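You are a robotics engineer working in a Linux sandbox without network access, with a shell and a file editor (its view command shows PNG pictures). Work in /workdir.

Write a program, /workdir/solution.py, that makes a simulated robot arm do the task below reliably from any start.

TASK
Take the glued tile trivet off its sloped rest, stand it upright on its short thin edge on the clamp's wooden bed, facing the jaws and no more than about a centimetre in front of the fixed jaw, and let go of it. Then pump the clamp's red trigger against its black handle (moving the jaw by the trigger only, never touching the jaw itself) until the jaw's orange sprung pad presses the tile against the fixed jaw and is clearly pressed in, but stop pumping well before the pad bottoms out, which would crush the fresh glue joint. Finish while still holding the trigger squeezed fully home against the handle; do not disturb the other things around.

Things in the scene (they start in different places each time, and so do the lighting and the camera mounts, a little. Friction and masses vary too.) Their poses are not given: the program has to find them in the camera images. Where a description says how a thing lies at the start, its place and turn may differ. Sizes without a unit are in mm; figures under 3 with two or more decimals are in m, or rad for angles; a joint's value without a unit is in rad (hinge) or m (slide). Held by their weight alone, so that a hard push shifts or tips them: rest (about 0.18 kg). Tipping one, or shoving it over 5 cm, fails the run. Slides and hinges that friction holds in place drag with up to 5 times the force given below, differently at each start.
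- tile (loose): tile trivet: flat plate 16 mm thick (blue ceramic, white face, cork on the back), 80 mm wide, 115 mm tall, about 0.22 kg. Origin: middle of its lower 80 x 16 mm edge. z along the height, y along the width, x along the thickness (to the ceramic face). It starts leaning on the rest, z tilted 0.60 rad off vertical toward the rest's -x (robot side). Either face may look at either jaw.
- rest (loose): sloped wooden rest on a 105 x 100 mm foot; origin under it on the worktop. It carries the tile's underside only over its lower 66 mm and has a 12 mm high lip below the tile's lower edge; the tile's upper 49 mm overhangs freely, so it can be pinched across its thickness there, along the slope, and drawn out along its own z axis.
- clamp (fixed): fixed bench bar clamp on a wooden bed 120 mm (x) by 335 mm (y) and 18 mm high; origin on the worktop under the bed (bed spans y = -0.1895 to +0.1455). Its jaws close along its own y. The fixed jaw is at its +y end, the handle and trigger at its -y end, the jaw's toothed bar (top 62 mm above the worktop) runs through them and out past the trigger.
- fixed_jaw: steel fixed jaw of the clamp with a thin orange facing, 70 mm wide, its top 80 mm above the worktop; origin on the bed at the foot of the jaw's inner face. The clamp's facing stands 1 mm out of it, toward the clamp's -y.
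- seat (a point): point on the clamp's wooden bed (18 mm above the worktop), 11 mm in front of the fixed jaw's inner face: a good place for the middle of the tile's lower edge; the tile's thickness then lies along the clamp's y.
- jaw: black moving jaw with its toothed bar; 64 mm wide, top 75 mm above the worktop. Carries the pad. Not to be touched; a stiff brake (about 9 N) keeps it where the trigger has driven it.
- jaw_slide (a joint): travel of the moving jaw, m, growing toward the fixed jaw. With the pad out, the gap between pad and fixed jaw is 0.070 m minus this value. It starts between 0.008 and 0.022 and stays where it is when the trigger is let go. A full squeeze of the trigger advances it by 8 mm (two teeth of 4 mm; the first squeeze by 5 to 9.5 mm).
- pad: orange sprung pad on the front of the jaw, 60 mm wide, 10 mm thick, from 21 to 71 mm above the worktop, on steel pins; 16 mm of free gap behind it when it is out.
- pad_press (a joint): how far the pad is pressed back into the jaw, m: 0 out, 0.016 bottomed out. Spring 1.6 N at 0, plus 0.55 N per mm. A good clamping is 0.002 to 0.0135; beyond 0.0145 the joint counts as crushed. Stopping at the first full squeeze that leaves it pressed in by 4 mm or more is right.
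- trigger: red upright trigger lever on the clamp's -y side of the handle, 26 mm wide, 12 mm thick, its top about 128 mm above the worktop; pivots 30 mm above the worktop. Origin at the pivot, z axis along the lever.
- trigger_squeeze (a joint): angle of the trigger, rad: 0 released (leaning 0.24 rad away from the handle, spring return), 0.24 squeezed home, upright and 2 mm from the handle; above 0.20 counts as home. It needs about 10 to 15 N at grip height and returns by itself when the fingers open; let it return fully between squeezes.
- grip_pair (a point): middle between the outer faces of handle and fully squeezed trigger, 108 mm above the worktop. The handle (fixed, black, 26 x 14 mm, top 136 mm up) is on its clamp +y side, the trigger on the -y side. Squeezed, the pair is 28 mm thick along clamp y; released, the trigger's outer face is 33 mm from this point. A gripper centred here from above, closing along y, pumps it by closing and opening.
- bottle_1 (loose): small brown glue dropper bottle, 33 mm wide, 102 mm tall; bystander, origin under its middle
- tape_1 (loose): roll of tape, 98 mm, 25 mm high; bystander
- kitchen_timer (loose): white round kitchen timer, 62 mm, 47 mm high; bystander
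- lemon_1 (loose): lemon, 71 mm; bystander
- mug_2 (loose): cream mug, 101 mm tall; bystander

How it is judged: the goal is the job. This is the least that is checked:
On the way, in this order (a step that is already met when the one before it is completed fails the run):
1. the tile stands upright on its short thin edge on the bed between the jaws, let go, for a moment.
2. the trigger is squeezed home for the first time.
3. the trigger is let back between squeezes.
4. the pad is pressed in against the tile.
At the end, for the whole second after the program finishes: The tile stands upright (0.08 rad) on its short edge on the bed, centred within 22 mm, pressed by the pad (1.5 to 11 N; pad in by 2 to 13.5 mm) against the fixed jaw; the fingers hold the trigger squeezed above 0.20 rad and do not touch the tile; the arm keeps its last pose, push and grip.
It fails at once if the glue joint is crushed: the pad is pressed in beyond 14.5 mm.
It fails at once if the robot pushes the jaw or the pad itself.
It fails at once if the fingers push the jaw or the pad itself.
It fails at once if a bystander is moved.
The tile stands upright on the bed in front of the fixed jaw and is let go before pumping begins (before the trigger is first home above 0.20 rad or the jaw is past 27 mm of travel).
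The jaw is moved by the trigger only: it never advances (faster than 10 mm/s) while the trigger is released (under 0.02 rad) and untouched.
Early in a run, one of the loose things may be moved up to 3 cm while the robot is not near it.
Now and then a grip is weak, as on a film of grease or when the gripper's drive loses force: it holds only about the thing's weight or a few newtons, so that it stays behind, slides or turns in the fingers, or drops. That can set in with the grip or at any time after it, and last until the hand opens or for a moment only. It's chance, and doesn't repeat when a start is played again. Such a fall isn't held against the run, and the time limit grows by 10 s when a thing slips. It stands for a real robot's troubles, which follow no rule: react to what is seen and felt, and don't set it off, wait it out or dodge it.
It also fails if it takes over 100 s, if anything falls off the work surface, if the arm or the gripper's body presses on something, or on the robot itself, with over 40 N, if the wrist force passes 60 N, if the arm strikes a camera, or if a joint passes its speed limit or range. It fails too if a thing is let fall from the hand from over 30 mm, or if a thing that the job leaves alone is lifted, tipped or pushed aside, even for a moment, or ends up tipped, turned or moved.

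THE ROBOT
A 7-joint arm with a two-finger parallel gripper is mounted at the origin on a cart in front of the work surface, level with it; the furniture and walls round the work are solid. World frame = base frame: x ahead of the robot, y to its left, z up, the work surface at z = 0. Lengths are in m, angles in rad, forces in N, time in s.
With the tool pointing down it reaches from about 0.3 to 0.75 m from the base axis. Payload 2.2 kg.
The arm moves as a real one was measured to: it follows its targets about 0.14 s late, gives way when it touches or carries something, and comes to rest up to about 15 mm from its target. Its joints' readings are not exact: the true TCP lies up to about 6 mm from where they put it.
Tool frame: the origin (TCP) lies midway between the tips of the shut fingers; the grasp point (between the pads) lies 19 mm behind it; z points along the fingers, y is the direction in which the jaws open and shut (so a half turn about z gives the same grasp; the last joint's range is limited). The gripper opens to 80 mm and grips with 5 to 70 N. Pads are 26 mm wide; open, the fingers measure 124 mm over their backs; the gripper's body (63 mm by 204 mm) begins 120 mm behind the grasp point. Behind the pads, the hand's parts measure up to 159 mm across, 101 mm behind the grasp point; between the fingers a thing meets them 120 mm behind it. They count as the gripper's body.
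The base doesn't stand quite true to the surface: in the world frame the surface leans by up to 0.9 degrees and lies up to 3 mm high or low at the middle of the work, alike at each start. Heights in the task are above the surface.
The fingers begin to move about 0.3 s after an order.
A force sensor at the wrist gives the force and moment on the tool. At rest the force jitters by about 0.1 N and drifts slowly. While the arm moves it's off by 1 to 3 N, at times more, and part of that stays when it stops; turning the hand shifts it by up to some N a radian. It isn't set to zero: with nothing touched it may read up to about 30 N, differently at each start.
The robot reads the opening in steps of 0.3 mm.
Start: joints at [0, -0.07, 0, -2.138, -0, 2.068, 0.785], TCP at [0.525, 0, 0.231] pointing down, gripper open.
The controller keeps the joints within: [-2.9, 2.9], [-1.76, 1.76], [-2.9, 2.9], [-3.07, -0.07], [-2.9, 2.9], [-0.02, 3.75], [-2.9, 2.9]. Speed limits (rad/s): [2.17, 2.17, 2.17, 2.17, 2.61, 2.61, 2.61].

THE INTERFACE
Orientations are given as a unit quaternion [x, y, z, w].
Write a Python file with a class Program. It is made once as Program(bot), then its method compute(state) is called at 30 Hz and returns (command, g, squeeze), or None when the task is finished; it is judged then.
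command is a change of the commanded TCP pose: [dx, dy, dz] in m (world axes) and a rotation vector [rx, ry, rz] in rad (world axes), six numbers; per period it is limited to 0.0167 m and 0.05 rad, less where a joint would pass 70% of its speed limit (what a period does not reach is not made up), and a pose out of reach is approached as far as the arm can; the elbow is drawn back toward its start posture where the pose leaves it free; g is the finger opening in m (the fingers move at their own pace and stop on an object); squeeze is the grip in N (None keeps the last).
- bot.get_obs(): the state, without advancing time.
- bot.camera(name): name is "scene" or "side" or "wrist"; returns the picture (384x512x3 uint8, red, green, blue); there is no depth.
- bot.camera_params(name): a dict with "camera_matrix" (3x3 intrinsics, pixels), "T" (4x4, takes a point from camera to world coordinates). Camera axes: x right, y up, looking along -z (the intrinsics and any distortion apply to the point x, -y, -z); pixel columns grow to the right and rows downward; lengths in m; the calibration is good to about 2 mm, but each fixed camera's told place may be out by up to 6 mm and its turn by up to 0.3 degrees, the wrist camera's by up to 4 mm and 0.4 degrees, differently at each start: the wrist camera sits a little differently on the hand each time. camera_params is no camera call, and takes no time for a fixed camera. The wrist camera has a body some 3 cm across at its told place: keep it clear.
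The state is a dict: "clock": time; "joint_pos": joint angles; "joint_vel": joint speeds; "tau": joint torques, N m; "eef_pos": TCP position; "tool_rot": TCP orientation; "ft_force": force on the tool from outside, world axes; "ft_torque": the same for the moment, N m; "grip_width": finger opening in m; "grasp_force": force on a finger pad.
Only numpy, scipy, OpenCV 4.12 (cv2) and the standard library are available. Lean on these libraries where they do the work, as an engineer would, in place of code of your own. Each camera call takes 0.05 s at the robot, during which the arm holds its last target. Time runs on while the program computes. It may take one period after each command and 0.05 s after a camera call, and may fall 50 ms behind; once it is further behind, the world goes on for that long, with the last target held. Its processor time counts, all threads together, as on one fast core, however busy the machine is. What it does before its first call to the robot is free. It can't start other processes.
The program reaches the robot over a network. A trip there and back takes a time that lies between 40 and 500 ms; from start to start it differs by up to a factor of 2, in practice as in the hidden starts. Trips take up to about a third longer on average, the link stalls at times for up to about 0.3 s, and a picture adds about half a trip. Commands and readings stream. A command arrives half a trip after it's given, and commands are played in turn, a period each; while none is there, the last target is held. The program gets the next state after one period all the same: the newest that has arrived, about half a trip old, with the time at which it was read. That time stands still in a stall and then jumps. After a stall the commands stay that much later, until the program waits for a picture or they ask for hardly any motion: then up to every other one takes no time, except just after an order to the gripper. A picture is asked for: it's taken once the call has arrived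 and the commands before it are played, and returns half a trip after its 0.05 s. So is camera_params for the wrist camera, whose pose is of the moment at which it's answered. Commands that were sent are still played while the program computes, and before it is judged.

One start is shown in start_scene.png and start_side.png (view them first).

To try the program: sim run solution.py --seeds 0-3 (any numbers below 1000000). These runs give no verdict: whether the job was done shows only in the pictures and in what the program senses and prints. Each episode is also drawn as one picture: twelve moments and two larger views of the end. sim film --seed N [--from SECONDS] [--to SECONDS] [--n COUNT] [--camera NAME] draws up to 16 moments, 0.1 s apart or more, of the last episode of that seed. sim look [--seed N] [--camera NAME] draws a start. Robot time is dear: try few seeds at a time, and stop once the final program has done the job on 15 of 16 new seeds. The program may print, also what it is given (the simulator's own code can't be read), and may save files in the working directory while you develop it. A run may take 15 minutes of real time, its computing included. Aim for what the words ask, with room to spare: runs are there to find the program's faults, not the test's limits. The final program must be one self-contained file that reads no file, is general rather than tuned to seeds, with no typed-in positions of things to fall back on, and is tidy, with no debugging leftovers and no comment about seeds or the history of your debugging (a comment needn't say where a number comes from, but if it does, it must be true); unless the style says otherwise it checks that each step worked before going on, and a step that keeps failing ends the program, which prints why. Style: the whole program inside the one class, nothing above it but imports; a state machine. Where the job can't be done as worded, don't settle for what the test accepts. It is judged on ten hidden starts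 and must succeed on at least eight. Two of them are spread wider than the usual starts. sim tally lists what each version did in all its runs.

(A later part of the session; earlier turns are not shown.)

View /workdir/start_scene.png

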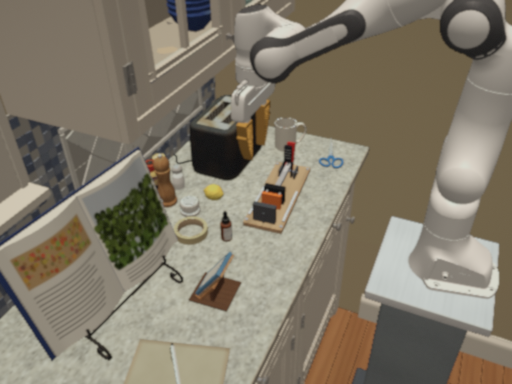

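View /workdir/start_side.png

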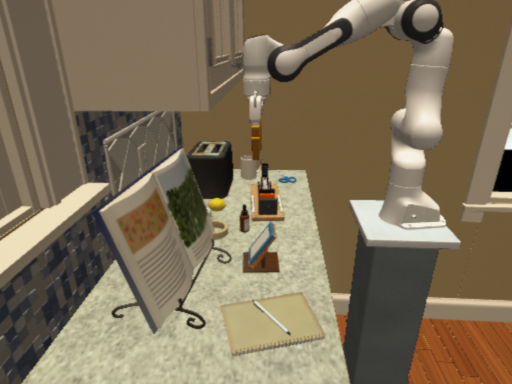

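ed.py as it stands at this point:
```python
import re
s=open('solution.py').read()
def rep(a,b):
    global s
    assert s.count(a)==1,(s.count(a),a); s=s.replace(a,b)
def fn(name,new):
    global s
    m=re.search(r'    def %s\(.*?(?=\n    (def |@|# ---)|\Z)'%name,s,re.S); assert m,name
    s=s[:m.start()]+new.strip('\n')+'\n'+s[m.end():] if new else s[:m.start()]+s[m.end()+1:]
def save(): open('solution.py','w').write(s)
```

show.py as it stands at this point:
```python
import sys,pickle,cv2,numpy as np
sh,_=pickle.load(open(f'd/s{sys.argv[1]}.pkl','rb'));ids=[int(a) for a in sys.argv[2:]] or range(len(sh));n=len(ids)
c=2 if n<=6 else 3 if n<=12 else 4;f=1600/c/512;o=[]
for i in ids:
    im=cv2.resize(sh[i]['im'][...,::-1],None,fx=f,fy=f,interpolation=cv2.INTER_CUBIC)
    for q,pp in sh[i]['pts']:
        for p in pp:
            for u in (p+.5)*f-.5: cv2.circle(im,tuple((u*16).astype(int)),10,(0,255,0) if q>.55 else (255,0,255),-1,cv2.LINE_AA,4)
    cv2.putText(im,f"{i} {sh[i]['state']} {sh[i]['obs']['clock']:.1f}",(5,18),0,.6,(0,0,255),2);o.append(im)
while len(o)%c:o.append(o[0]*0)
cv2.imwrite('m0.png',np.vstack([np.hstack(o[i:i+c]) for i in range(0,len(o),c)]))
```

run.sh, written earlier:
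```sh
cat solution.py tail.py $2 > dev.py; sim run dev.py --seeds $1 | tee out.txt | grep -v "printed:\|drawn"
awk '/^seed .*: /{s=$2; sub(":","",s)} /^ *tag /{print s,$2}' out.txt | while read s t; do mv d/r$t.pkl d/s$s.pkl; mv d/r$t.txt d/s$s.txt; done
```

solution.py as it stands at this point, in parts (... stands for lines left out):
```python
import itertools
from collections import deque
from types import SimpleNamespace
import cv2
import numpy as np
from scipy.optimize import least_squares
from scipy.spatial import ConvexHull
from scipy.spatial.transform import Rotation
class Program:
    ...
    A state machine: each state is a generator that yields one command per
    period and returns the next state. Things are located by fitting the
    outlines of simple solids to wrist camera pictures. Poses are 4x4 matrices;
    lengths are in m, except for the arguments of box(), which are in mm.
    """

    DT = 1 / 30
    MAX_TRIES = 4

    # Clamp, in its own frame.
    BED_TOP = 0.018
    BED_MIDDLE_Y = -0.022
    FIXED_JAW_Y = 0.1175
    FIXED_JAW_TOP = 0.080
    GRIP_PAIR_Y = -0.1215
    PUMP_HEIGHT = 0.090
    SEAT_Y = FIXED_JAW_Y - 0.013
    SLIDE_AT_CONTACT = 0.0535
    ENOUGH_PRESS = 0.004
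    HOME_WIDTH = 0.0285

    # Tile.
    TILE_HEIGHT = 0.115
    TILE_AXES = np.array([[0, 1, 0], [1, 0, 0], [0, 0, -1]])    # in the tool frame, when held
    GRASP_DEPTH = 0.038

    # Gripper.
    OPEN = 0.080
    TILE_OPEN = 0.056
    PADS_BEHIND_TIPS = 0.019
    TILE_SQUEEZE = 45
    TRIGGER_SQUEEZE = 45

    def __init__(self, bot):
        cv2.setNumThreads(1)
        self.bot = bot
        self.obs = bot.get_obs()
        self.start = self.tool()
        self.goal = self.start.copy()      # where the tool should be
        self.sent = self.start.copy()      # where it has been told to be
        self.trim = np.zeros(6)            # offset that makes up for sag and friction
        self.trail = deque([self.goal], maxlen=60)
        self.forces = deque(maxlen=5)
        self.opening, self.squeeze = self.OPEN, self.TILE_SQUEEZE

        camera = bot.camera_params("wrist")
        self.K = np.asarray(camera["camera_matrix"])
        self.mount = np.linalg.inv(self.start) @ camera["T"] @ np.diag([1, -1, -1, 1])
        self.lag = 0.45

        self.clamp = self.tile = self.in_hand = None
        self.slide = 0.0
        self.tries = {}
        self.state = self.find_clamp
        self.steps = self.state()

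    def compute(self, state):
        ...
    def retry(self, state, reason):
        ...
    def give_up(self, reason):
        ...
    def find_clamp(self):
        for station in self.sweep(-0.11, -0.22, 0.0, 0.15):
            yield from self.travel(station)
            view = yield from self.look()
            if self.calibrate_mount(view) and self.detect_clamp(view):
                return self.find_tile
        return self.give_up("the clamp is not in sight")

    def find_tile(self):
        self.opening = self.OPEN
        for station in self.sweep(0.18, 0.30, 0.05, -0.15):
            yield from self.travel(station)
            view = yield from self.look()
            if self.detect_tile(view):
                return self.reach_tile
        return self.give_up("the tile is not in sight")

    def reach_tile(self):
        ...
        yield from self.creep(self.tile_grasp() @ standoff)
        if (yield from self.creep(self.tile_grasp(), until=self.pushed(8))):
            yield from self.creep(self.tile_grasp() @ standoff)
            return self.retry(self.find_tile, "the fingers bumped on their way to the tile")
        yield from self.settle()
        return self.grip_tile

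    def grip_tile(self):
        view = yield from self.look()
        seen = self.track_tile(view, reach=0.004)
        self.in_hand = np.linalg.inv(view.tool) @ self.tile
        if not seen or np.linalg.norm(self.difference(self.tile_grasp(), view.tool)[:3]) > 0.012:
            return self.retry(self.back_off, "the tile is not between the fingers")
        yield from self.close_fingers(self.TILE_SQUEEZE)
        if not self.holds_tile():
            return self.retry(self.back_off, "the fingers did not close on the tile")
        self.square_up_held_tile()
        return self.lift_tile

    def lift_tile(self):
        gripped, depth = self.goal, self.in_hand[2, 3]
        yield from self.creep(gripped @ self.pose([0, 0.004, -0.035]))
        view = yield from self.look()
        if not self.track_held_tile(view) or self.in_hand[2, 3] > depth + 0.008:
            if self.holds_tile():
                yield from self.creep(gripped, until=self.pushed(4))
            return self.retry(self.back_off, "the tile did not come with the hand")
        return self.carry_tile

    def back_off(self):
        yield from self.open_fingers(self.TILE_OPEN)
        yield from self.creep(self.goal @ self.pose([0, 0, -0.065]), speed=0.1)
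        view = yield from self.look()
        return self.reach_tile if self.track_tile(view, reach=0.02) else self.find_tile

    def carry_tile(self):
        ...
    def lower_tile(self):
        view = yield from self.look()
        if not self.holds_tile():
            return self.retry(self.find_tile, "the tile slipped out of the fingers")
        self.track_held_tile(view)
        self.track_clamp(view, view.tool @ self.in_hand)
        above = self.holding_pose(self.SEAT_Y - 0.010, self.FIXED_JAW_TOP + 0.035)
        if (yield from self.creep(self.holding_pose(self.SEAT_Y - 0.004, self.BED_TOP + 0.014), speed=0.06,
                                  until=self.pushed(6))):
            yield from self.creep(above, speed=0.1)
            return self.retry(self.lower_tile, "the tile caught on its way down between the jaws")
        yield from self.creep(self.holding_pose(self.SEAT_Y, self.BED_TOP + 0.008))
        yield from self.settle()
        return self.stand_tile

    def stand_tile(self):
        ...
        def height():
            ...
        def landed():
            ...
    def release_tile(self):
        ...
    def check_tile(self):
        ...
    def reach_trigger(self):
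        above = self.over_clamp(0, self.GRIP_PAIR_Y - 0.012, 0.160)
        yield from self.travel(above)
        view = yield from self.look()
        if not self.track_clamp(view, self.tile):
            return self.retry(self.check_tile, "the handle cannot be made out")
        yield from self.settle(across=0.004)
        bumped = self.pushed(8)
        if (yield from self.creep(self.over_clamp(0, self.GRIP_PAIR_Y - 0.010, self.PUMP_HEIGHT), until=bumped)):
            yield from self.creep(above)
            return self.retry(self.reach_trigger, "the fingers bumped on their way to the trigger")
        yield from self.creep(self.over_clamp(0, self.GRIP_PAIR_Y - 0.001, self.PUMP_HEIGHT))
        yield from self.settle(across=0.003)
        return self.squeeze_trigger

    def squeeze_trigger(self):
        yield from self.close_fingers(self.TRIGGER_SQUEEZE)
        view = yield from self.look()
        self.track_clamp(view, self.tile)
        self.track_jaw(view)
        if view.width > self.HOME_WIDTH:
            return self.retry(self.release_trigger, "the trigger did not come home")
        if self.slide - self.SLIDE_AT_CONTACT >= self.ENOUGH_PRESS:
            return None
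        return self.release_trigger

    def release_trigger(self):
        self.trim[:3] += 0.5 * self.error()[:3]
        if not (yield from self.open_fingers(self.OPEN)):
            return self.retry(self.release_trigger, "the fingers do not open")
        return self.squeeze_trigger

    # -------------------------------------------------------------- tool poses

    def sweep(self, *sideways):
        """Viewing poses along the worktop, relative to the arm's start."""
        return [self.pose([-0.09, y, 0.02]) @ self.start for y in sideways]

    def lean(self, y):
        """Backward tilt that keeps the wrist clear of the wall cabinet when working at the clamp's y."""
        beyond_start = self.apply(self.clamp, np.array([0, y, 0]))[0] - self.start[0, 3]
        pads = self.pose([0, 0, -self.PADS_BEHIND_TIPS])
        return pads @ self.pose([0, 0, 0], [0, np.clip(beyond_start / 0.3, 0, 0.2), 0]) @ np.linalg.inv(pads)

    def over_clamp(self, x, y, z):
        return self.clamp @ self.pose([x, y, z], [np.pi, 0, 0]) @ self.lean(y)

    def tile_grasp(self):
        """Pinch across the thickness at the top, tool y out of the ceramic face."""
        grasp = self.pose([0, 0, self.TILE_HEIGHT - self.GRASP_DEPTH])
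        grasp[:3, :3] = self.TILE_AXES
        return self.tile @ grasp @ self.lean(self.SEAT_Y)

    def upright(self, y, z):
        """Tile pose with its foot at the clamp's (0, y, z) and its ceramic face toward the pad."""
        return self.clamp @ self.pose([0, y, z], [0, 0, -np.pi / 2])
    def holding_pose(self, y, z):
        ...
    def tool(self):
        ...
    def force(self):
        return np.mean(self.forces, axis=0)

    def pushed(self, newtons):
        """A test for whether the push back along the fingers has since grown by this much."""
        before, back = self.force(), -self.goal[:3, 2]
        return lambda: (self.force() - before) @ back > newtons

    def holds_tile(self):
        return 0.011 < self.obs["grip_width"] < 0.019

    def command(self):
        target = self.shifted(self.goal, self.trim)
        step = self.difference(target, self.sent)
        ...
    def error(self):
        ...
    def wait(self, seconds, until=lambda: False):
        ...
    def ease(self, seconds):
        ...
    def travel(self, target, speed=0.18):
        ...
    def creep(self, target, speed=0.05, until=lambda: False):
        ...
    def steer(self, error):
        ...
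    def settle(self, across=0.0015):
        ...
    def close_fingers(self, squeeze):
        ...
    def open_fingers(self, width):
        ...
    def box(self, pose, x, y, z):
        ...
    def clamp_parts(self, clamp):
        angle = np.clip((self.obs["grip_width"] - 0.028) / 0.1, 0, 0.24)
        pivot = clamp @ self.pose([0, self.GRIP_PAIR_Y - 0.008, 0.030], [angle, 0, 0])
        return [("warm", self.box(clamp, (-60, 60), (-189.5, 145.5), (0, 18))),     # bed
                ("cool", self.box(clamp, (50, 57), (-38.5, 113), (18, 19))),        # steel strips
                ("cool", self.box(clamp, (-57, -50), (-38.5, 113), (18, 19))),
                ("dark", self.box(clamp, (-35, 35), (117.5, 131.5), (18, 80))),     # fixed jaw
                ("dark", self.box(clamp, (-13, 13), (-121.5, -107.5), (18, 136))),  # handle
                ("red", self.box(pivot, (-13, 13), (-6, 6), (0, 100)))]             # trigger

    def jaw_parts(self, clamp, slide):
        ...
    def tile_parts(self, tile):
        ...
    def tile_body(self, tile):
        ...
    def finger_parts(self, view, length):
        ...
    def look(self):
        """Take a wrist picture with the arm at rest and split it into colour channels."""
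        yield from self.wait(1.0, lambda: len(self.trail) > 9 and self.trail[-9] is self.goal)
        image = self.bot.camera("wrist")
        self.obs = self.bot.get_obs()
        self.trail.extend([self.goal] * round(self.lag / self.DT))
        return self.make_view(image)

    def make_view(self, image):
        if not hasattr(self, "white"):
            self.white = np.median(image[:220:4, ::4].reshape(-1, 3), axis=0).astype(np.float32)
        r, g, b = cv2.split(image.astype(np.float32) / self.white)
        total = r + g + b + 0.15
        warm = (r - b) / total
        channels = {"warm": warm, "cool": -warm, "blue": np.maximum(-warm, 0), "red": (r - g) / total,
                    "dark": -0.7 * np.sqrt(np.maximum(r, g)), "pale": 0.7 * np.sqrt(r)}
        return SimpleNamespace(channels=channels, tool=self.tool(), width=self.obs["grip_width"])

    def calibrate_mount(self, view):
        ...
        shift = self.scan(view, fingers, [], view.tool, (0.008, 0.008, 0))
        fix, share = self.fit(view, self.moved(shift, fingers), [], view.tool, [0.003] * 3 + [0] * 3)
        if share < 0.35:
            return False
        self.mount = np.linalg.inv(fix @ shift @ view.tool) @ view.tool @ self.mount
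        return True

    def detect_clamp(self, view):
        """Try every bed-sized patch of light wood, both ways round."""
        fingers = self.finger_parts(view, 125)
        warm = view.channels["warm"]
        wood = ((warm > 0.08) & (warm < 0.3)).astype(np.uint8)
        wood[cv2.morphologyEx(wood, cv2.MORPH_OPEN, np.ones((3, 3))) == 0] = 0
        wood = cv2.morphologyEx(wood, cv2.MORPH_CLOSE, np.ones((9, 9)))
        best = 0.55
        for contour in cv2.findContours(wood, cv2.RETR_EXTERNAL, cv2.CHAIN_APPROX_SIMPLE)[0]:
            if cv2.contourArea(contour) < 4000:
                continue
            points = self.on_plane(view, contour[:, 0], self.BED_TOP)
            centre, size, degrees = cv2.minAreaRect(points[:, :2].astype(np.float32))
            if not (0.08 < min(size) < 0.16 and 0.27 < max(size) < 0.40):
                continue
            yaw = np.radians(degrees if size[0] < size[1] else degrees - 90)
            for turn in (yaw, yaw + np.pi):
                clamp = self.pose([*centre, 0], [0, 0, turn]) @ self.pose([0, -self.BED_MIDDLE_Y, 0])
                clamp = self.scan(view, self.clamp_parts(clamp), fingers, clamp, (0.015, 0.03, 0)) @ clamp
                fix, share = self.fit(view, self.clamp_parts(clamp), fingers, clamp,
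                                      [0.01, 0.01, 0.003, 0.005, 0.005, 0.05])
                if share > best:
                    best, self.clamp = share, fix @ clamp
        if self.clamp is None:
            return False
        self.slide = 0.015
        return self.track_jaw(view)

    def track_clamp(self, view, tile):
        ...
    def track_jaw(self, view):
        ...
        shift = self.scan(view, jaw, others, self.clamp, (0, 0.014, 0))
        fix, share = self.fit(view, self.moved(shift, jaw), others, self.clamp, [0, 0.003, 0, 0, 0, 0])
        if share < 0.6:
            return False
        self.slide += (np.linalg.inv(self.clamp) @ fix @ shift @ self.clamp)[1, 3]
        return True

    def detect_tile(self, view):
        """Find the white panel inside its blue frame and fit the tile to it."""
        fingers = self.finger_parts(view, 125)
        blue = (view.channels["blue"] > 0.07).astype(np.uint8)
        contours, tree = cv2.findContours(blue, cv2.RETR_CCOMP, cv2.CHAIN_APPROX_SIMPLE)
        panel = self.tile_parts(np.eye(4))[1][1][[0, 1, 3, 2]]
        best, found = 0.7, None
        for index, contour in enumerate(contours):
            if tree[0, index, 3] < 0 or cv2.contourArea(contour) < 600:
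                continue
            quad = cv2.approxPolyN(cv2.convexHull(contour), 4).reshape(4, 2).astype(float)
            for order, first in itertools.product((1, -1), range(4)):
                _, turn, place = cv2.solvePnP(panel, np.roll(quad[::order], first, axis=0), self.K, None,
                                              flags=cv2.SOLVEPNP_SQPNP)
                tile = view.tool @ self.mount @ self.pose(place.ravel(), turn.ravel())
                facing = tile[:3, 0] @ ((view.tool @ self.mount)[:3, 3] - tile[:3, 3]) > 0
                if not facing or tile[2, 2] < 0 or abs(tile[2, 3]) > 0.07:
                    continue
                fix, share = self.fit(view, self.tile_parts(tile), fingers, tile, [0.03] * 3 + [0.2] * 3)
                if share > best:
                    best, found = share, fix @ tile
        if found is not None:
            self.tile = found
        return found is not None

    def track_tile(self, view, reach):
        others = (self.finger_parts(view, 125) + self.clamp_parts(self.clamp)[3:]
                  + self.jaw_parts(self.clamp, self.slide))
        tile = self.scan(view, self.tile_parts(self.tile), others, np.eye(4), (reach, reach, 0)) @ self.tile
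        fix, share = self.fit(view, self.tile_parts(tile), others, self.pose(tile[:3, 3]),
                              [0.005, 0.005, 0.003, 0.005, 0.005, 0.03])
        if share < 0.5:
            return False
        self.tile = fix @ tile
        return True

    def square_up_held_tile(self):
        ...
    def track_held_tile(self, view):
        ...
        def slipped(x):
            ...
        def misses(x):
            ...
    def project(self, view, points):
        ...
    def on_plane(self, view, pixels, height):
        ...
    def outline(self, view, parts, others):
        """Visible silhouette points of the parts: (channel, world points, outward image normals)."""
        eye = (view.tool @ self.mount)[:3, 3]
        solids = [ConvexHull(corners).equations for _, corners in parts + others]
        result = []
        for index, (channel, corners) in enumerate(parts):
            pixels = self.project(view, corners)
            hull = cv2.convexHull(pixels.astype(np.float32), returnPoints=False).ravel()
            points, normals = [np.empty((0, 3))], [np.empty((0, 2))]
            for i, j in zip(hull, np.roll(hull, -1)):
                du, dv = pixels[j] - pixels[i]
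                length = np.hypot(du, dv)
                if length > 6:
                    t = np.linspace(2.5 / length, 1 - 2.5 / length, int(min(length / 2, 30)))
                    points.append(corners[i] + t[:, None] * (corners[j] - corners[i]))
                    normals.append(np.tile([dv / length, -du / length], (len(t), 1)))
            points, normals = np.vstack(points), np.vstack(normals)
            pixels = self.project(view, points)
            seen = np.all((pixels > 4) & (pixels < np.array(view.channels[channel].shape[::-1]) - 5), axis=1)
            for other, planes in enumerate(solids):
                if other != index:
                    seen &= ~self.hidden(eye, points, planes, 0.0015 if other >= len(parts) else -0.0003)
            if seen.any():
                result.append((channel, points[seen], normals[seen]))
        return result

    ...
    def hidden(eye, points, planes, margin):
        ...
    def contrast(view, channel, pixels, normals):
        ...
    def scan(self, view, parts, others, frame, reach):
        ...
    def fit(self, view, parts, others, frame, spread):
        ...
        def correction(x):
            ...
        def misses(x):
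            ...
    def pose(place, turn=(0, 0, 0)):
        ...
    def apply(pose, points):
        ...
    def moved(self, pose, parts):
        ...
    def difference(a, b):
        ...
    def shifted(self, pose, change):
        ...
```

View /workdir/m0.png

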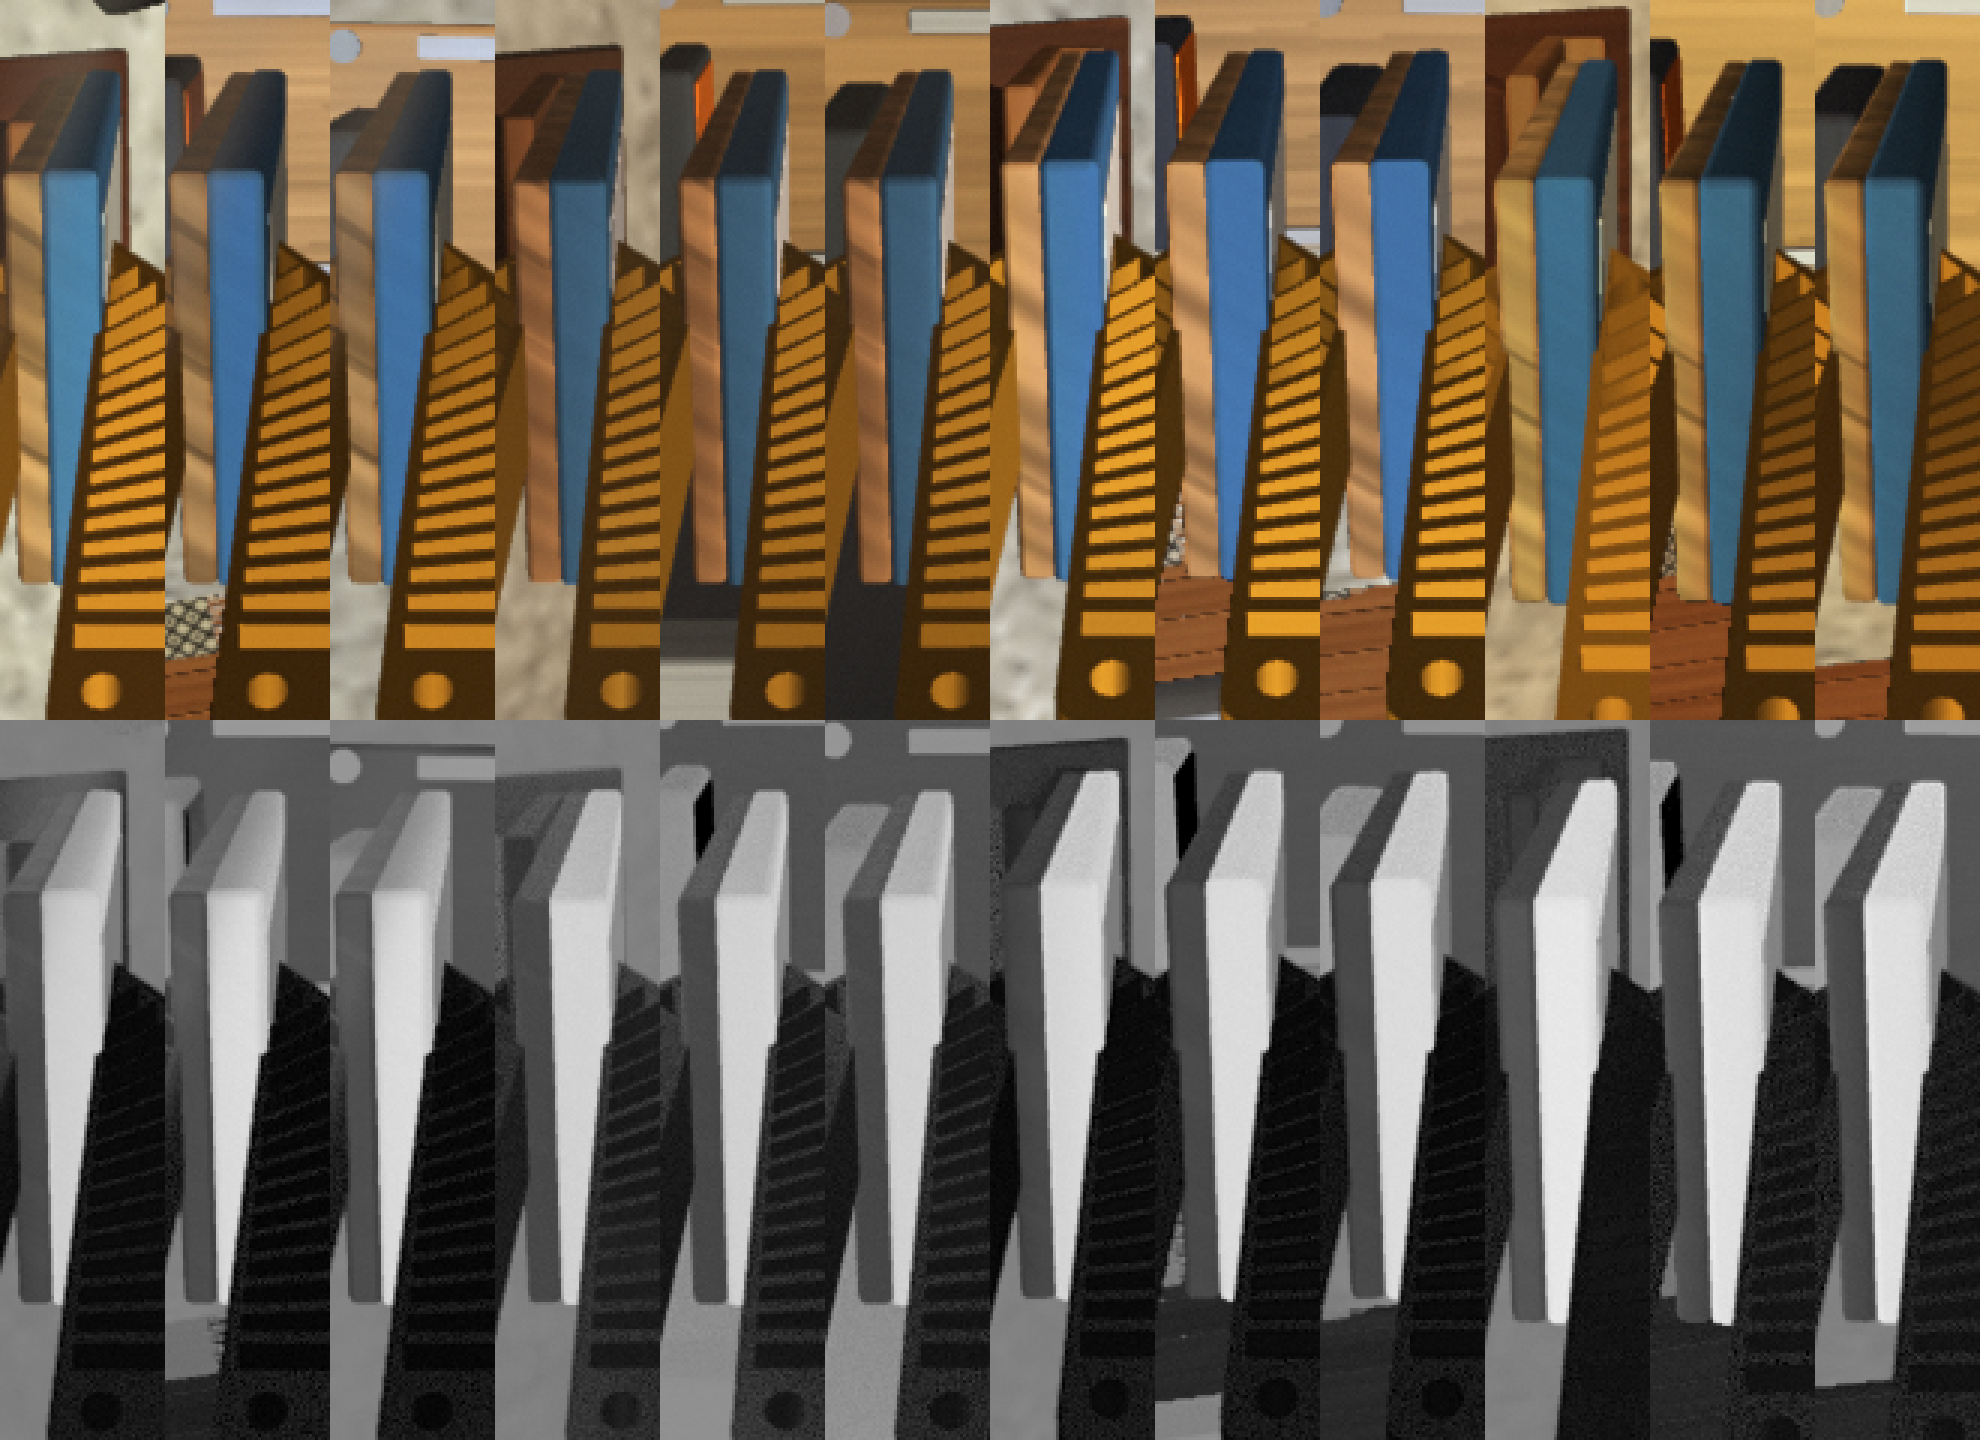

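```bash
cd /workdir; cat > e2.py <<'E'
from ed import *
rep("FIXED_JAW_Y = 0.1175","FIXED_JAW_Y = 0.117")
rep("(117.5, 131.5)","(117, 131)")
rep("SLIDE_AT_CONTACT = 0.0535","SLIDE_AT_CONTACT = 0.053    # jaw travel at which the pad has the tile against the fixed jaw")
rep("    ENOUGH_PRESS = 0.004\n","""    ENOUGH_PRESS = 0.0032       # 4 mm, less an allowance for measuring error
    MOST_PRESS = 0.0135
    STROKE = 0.008
    LONGEST_STROKE = 0.0095
""")
rep("HOME_WIDTH = 0.0285","HOME_WIDTH = 0.028")
rep("GRASP_DEPTH = 0.038","GRASP_DEPTH = 0.037")
rep("        self.lag = 0.45\n","        self.white = None                  # colour of the worktop in this light\n")
import ed
ed.s=ed.s.replace("self.lag","self.LAG")
rep("    MAX_TRIES = 4\n","    LAG = 0.45                  # from a command until the readings show it\n    MAX_TRIES = 4\n")
rep('if not hasattr(self, "white"):','if self.white is None:')
rep("        yield from self.wait(1.0, lambda: len(self.trail) > 9 and self.trail[-9] is self.goal)\n","        yield from self.wait(1.5, self.at_rest)\n")
rep("    def holds_tile(self):",'''    def at_rest(self):
        return self.trail[0] is self.goal and np.abs(self.obs["joint_vel"]).max() < 0.025

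    def holds_tile(self):''')
rep("deque([self.goal], maxlen=60)","deque([self.goal], maxlen=round(self.LAG / self.DT))")
rep("""        back = min(len(self.trail), round(self.LAG / self.DT))
        return self.difference(self.trail[-back], self.tool())""","        return self.difference(self.trail[0], self.tool())")
rep("        self.trail.extend([self.goal] * round(self.LAG / self.DT))\n","")
rep("int(min(length / 2, 30))","int(np.clip(length / 3, 12, 26))")
rep("(reach, reach, 0)) @ self.tile","(reach, reach, 0.004)) @ self.tile")
fn('grip_tile','''
    def grip_tile(self):
        view = yield from self.look()
        if not self.track_tile(view, reach=0.008):
            return self.retry(self.back_off, "the tile is not between the fingers")
        if not self.close_to(self.tile_grasp(), across=0.003):
            yield from self.creep(self.tile_grasp())
            yield from self.settle()
        self.in_hand = np.linalg.inv(self.tool()) @ self.tile
        yield from self.close_fingers(self.TILE_SQUEEZE)
        if not self.holds_tile() or self.obs["grasp_force"] < self.TILE_SQUEEZE / 2:
            return self.retry(self.back_off, "the fingers did not get a firm grip on the tile")
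        self.square_up_held_tile()
        return self.lift_tile
''')
fn('lift_tile','''
    def lift_tile(self):
        gripped, foot = self.goal, self.in_hand[:3, 3]
        yield from self.creep(gripped @ self.pose([0, 0.003, -0.030]))
        view = yield from self.look()
        seen = self.track_held_tile(view, sideways=0.005, turn=0.003)
        if not seen or np.linalg.norm(self.in_hand[:3, 3] - foot) > 0.009:
            if self.holds_tile():
                yield from self.creep(gripped, until=self.pushed(4))
            return self.retry(self.back_off, "the tile did not come with the hand")
        return self.carry_tile
''')
fn('settle','''
    def close_to(self, pose, across):
        """`across` is the tolerance in the direction in which the fingers shut."""
        left = self.difference(pose, self.tool())[:3] @ pose[:3, :3]
        return np.all(np.abs(left) < [0.005, across, 0.004])

    def settle(self, across=0.0015):
        for _ in range(round(2.0 / self.DT)):
            if self.close_to(self.goal, across):
                return
            self.steer(self.error())
            yield self.command()
''')
fn('track_held_tile','''
    def track_held_tile(self, view, sideways=0.0005, turn=0.05):
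        """Measure how the tile has slid and turned in the fingers, from the ends of its blue rim."""
        column, row = self.project(view, self.apply(view.tool, np.array([0.02, 0.002, 0]))).astype(int)
        band = view.channels["blue"][:, column - 25:column + 25]
        if not self.holds_tile() or band[row].max() < 0.06:
            return False
        labels = cv2.connectedComponents((band > 0.03).astype(np.uint8))[1]
        rim = np.where(labels == labels[row, band[row].argmax()], band, 0)
        change = np.gradient(rim.max(axis=1))
        first, last = change[:row].argmax(), row + change[row:].argmin()
        pads = self.pose([0, 0, -self.PADS_BEHIND_TIPS])

        def slipped(x):
            slip = self.pose([sideways * x[0], 0, 0.01 * x[1]], [0, turn * x[2], 0])
            return pads @ slip @ np.linalg.inv(pads) @ self.in_hand

        def misses(x):
            rows = self.project(view, self.tile_parts(view.tool @ slipped(x))[0][1])[:, 1]
            return np.r_[rows.min() - first, rows.max() - last, x]

        self.in_hand = slipped(least_squares(misses, np.zeros(3)).x)
        return True
''')
fn('squeeze_trigger','''
    def squeeze_trigger(self):
        before = self.slide
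        yield from self.close_fingers(self.TRIGGER_SQUEEZE)
        view = yield from self.look()
        if view.width < self.HOME_WIDTH - 0.008:
            return self.retry(self.leave_trigger, "the fingers missed the trigger")
        seen = self.track_clamp(view, self.tile) and self.track_jaw(view)
        if not seen:
            self.slide += self.STROKE
        if view.width > self.HOME_WIDTH:
            safe = self.press() + self.LONGEST_STROKE < self.MOST_PRESS
            return self.retry(self.release_trigger if safe else self.regrip_trigger, "the trigger did not come home")
        if self.press() >= self.ENOUGH_PRESS:
            return self.hold_trigger
        if not seen or self.slide < before + 0.002:
            return self.retry(self.release_trigger, "the jaw was not seen to advance")
        return self.release_trigger

    def regrip_trigger(self):
        """Take a fresh grip without letting the trigger back far enough to catch another tooth."""
        yield from self.open_fingers(min(self.obs["grip_width"] + 0.008, self.OPEN))
        yield from self.close_fingers(self.FULL_SQUEEZE)
        return self.hold_trigger

    def hold_trigger(self):
        if (yield from self.wait(0.3, lambda: self.obs["grip_width"] > self.HOME_WIDTH)):
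            return self.retry(self.regrip_trigger, "the trigger does not stay home")
        print(f"Done: trigger held home, pad pressed in by about {1000 * self.press():.1f} mm.")
        return None

    def leave_trigger(self):
        yield from self.open_fingers(self.OPEN)
        yield from self.creep(self.pose([0, 0, 0.08]) @ self.goal, speed=0.1)
        return self.check_tile
''')
rep("    TRIGGER_SQUEEZE = 45\n","    TRIGGER_SQUEEZE = 50\n    FULL_SQUEEZE = 70\n")
rep("    def holds_tile(self):",'''    def press(self):
        return self.slide - self.SLIDE_AT_CONTACT

    def holds_tile(self):''')
rep("if self.calibrate_mount(view) and self.detect_clamp(view):","if self.calibrate_mount(view) and any(self.detect_clamp(view, level) for level in (0.08, 0.045, 0.12)):")
rep("def detect_clamp(self, view):","def detect_clamp(self, view, level):")
rep("(warm > 0.08)","(warm > level)")
rep("        wood[cv2.morphologyEx(wood, cv2.MORPH_OPEN, np.ones((3, 3))) == 0] = 0\n","        wood = cv2.morphologyEx(wood, cv2.MORPH_OPEN, np.ones((3, 3)))\n")
rep("if self.detect_tile(view):","if any(self.detect_tile(view, level) for level in (0.1, 0.05, 0.025)):")
rep("def detect_tile(self, view):","def detect_tile(self, view, level):")
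rep('["blue"] > 0.07','["blue"] > level')
save()
E
python3 e2.py; head -12 d/s20.txt; python3 show.py 20 0 1
cat > sm.sh <<'E'
for s in $@; do echo "--- $s"; grep -E "tile (T|F)|held |pre |RETRY|mount |clamp F|JAW top" d/s$s.txt | grep -v "fit\|_trigger w"; grep "JAW [TF]" d/s$s.txt | awk '{printf "%s%s ", $5, ($3=="True"?"":"?")}'; echo; awk '$2=="fit"{if(!($3 in m)||$4<m[$3])m[$3]=$4}END{for(k in m)if(k!~/detect/)printf "%s %s  ",k,m[k];print ""}' d/s$s.txt; done
E
bash run.sh 22; bash run.sh 25-29; bash sm.sh 22 25 26 27 28 29
```

View /workdir/m0.png

```text
  0.1 == find_clamp w 80.4 F 0.0 err [-0.2 -0.3  0.1 -0.   0.   0. ]
  1.9 shot 0 err [ -7.8  -3.9   3.7 -13.6  -3.6  13.9] w 80.1 F 0.0 [ 4.7 -0.9  1.1]
  1.9    fit calibrate_mount 0.57 [-0.2  0.5 -0.6 -0.  -0.  -0. ] 23ms
  1.9  mount [ 0.2 -0.5  0.6 -0.   0.   0. ]
  3.6 shot 1 err [  3.2  -7.4   2.8 -10.3   1.2  10.9] w 80.1 F 0.0 [ 5.  -1.   1.2]
  3.6    fit calibrate_mount 0.55 [-0.2  0.1  0.5  0.  -0.   0. ] 23ms
  3.6  mount [ 0.2 -0.1 -0.5  0.   0.   0. ]
  3.6    fit detect_clamp 0.9 [ 0.3  0.6 -2.2  4.2  0.2 -0.6] 31ms
  3.6    fit detect_clamp 0.31 [ 0.  -1.1 -4.1  3.9  0.6  2.1] 31ms
  3.6    fit track_jaw 0.98 [ 0.   0.1 -0.  -0.   0.  -0. ] 19ms
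  3.6  JAW True slide 11.07
  3.6 == find_tile w 80.1 F 0.0 err [  3.2  -7.2   2.8 -10.3   1.2  10.9]
seed 22: ran (52.6 s, 0.73 s of it while the program computed)
  peaks (forces smoothed over 0.04 s; joint_speed as a share of its limit): {'wrist_N': 9.46, 'joint_speed': 0.33}
    tag 17983
    Done: trigger held home, pad pressed in by about 7.3 mm.
1 run
seed 25: ran (61.23 s, 0.7 s of it while the program computed)
  peaks (forces smoothed over 0.04 s; joint_speed as a share of its limit): {'wrist_N': 9.47, 'joint_speed': 0.33}
    tag 5465
    Done: trigger held home, pad pressed in by about 3.8 mm.
seed 26: ran (51.58 s, 0.68 s of it while the program computed)
  peaks (forces smoothed over 0.04 s; joint_speed as a share of its limit): {'wrist_N': 8.28, 'joint_speed': 0.38}
    tag 24190
    Done: trigger held home, pad pressed in by about 3.9 mm.
seed 27: ran (50.48 s, 0.66 s of it while the program computed)
  peaks (forces smoothed over 0.04 s; joint_speed as a share of its limit): {'wrist_N': 10.27, 'joint_speed': 0.38}
    tag 12176
    Done: trigger held home, pad pressed in by about 3.9 mm.
seed 28: ran (51.82 s, 0.64 s of it while the program computed)
  peaks (forces smoothed over 0.04 s; joint_speed as a share of its limit): {'wrist_N': 8.29, 'joint_speed': 0.66}
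    tag 40477
    Done: trigger held home, pad pressed in by about 4.0 mm.
seed 29: ran (54.35 s, 0.72 s of it while the program computed)
  peaks (forces smoothed over 0.04 s; joint_speed as a share of its limit): {'wrist_N': 9.09, 'joint_speed': 0.35}
    tag 32487
    Done: trigger held home, pad pressed in by about 7.6 mm.
5 run
--- 22
  2.0  mount [ 1.4 -1.  -1.2  0.   0.  -0. ]
  5.6  tile True [560.  314.8   9.9] [-316.9 -612.5   -1. ]
  9.7  tile True [565.6 306.7  15.2] [-324.1 -616.1    4.1] in clamp [122.3 438.9  19.2] [-381.4 -609.     5.7]
 13.3  tile True [565.  307.   16.6] [-335.7 -621.7    9.8] in clamp [121.7 439.2  20.6] [-392.9 -614.5   11.3]
 14.6  pre  [-3.5 -2.5 78.3] [    3.6     2.9 -1000. ] [-14.7 999.9   2.9]
 16.1  held True [-3.7  0.  78.1] [    3.6     0.  -1000. ]
 21.2  held True [-3.7  0.  78.1] [    3.6     0.  -1000. ]
 25.0  held True [-3.7  0.  78.1] [    3.6     0.  -1000. ]
 29.9  tile True [463.9 -32.2  11.4] [-1519.6     4.     10.5] in clamp [  1.3 106.4  15.2] [-1575.7     7.4     3.6]
13.08 13.55 21.45 28.98 36.84 44.67 52.55 60.32 
track_tile 0.75  calibrate_mount 0.68  track_jaw 0.94  track_clamp 0.65  
--- 25
  2.5  mount [ 1.5  2.4  0.3 -0.   0.  -0. ]
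  6.6  tile True [515.9 327.6  11.3] [-500.  -604.8    9.6]
 10.5  tile True [520.5 319.2  14.3] [-517.  -606.3   16.2] in clamp [ 34.7 486.   17.7] [-456.3 -599.9   13.1]
 14.6  tile True [521.2 318.9  15.6] [-508.9 -618.7   19.7] in clamp [ 35.4 485.7  19. ] [-448.2 -612.2   16.7]
 16.0  pre  [-1.8  0.4 76.8] [   -5.4    -4.5 -1000. ] [   1.  1000.    -4.5]
 17.8  held True [-4.5  0.  80.6] [   -5.3     0.  -1000. ]
 23.3  held True [-4.7  0.  80.7] [   -3.5     0.  -1000. ]
 27.6  held True [-4.7  0.  80.7] [   -3.4     0.  -1000. ]
 33.1  tile True [465.5 -58.1  12.4] [-1629.9    10.3    11.8] in clamp [  1.2 106.4  15. ] [-1570.1     7.1     1. ]
11.07 11.73 17.52 25.17 33.12 40.90 48.73 56.78 
track_tile 0.78  calibrate_mount 0.65  track_jaw 0.94  track_clamp 0.66  
--- 26
  2.2  mount [ 3.1  0.8  1.   0.   0.  -0. ]
  6.2  tile True [560.6 196.3  12.2] [-1233.7  -595.      7.8]
  9.6  tile True [560.9 192.   16.4] [-1257.3  -595.7    14.8] in clamp [ 88.7 306.6  18.8] [-1325.7  -596.     10.9]
 12.9  tile True [561.9 191.5  17.4] [-1251.9  -609.9    19.5] in clamp [ 89.7 306.1  19.8] [-1320.1  -610.1    15.6]
 14.3  pre  [ 0.5  0.9 78.8] [  -6.7  -10.3 -999.9] [  2.4 999.9 -10.3]
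 15.9  held True [ 1.   0.  78.5] [   -6.8     0.  -1000. ]
 20.7  held True [ 1.2  0.  77.6] [   -8.5     0.  -1000. ]
 24.7  held True [ 0.1  0.  78.6] [    2.6     0.  -1000. ]
 30.1  tile True [488.4 -14.8  12.1] [-1492.7     6.9     3.9] in clamp [  1.1 105.7  14.8] [-1563.8     5.8     0.9]
20.03 20.40 25.48 33.29 41.07 49.02 56.93 
track_tile 0.69  calibrate_mount 0.58  track_jaw 0.86  track_clamp 0.63  
--- 27
  2.1  mount [-0.3 -3.1 -1.6  0.   0.   0. ]
  6.2  tile True [529.3 127.4  12.8] [-1159.2  -603.5     8.9]
  9.4  tile True [531.1 124.5  17.8] [-1182.9  -609.3    13.9] in clamp [ 82.8 226.5  22.5] [-1035.8  -604.8    15.1]
 12.8  tile True [531.3 124.6  17.6] [-1177.4  -616.7    17.3] in clamp [ 82.9 226.7  22.4] [-1030.4  -612.2    18.6]
 14.1  pre  [-1.6  0.1 75.7] [   -5.     -2.2 -1000. ] [   5.3 1000.    -2.3]
 15.6  held True [-1.5  0.  75.4] [   -5.     0. -1000.]
 19.9  held True [-2.4  0.  75.5] [    4.7     0.  -1000. ]
 23.7  held True [-2.4  0.  75.6] [    5.1     0.  -1000. ]
 28.7  tile True [434.8  16.8  10.9] [-1720.3     1.1     8.6] in clamp [  2.4 106.   15.3] [-1573.3     7.      2.8]
17.62 17.81 25.57 33.24 41.24 49.14 56.85 
track_tile 0.74  calibrate_mount 0.5  track_jaw 0.93  track_clamp 0.63  
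--- 28
  2.2  mount [-2.1  1.3 -1.4 -0.   0.   0. ]
  6.2  tile True [485.2 385.5   9. ] [ 367.7 -614.1  -12.5]
 11.1  tile True [494.4 379.7  13.8] [ 356.9 -617.7   -5.1] in clamp [-107.7  409.2   17.1] [ 551.6 -608.7    0.7]
 14.0  tile True [494.4 379.8  15.1] [ 355.5 -626.7   -0.3] in clamp [-107.7  409.3   18.5] [ 550.1 -617.7    5.5]
 15.8  pre  [-9.7  0.7 76.7] [  50.9   -5.9 -998.7] [  -3.9 1000.    -6.1]
 17.7  held True [-6.7  0.  77.4] [  50.8    0.  -998.7]
 22.5  held True [-6.5  0.  77.4] [  49.5    0.  -998.8]
 25.3  held True [-6.5  0.  77.4] [  49.4    0.  -998.8]
 30.4  tile True [540.6  62.9  12. ] [-1772.7     6.1    12.5] in clamp [  0.3 107.   15.2] [-1577.1     6.9     1.2]
18.16 18.36 25.53 33.36 41.27 49.14 56.95 
track_tile 0.76  calibrate_mount 0.56  track_jaw 0.94  track_clamp 0.64  
--- 29
  2.4  mount [ 2.3 -0.8  1.5 -0.   0.   0. ]
  6.5  tile True [552.6 223.5  12.4] [-830.5 -601.9    8.9]
 10.3  tile True [555.3 218.   17.8] [-857.2 -607.9   12.2] in clamp [ 57.2 325.6  20.3] [-758.2 -605.9   10.1]
 14.5  tile True [555.6 217.3  17.5] [-848.  -617.8   15.5] in clamp [ 57.6 324.9  20. ] [-749.1 -615.7   13.5]
 15.8  pre  [-4.1 -2.7 78.3] [   -0.8     1.8 -1000. ] [   8.3 1000.     1.8]
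 17.6  held True [-5.1  0.  78.9] [   -0.7     0.  -1000. ]
 22.4  held True [-5.1  0.  78.9] [   -0.2     0.  -1000. ]
 26.6  held True [-5.1  0.  78.9] [   -0.2     0.  -1000. ]
 31.9  tile True [481.2   5.2  12.5] [-1660.      6.4     7.4] in clamp [  3.6 106.8  15.1] [-1562.2     5.8     2.2]
20.24 20.53 29.53 37.37 45.20 53.07 60.65 
track_tile 0.77  calibrate_mount 0.55  track_jaw 0.94  track_clamp 0.65
```

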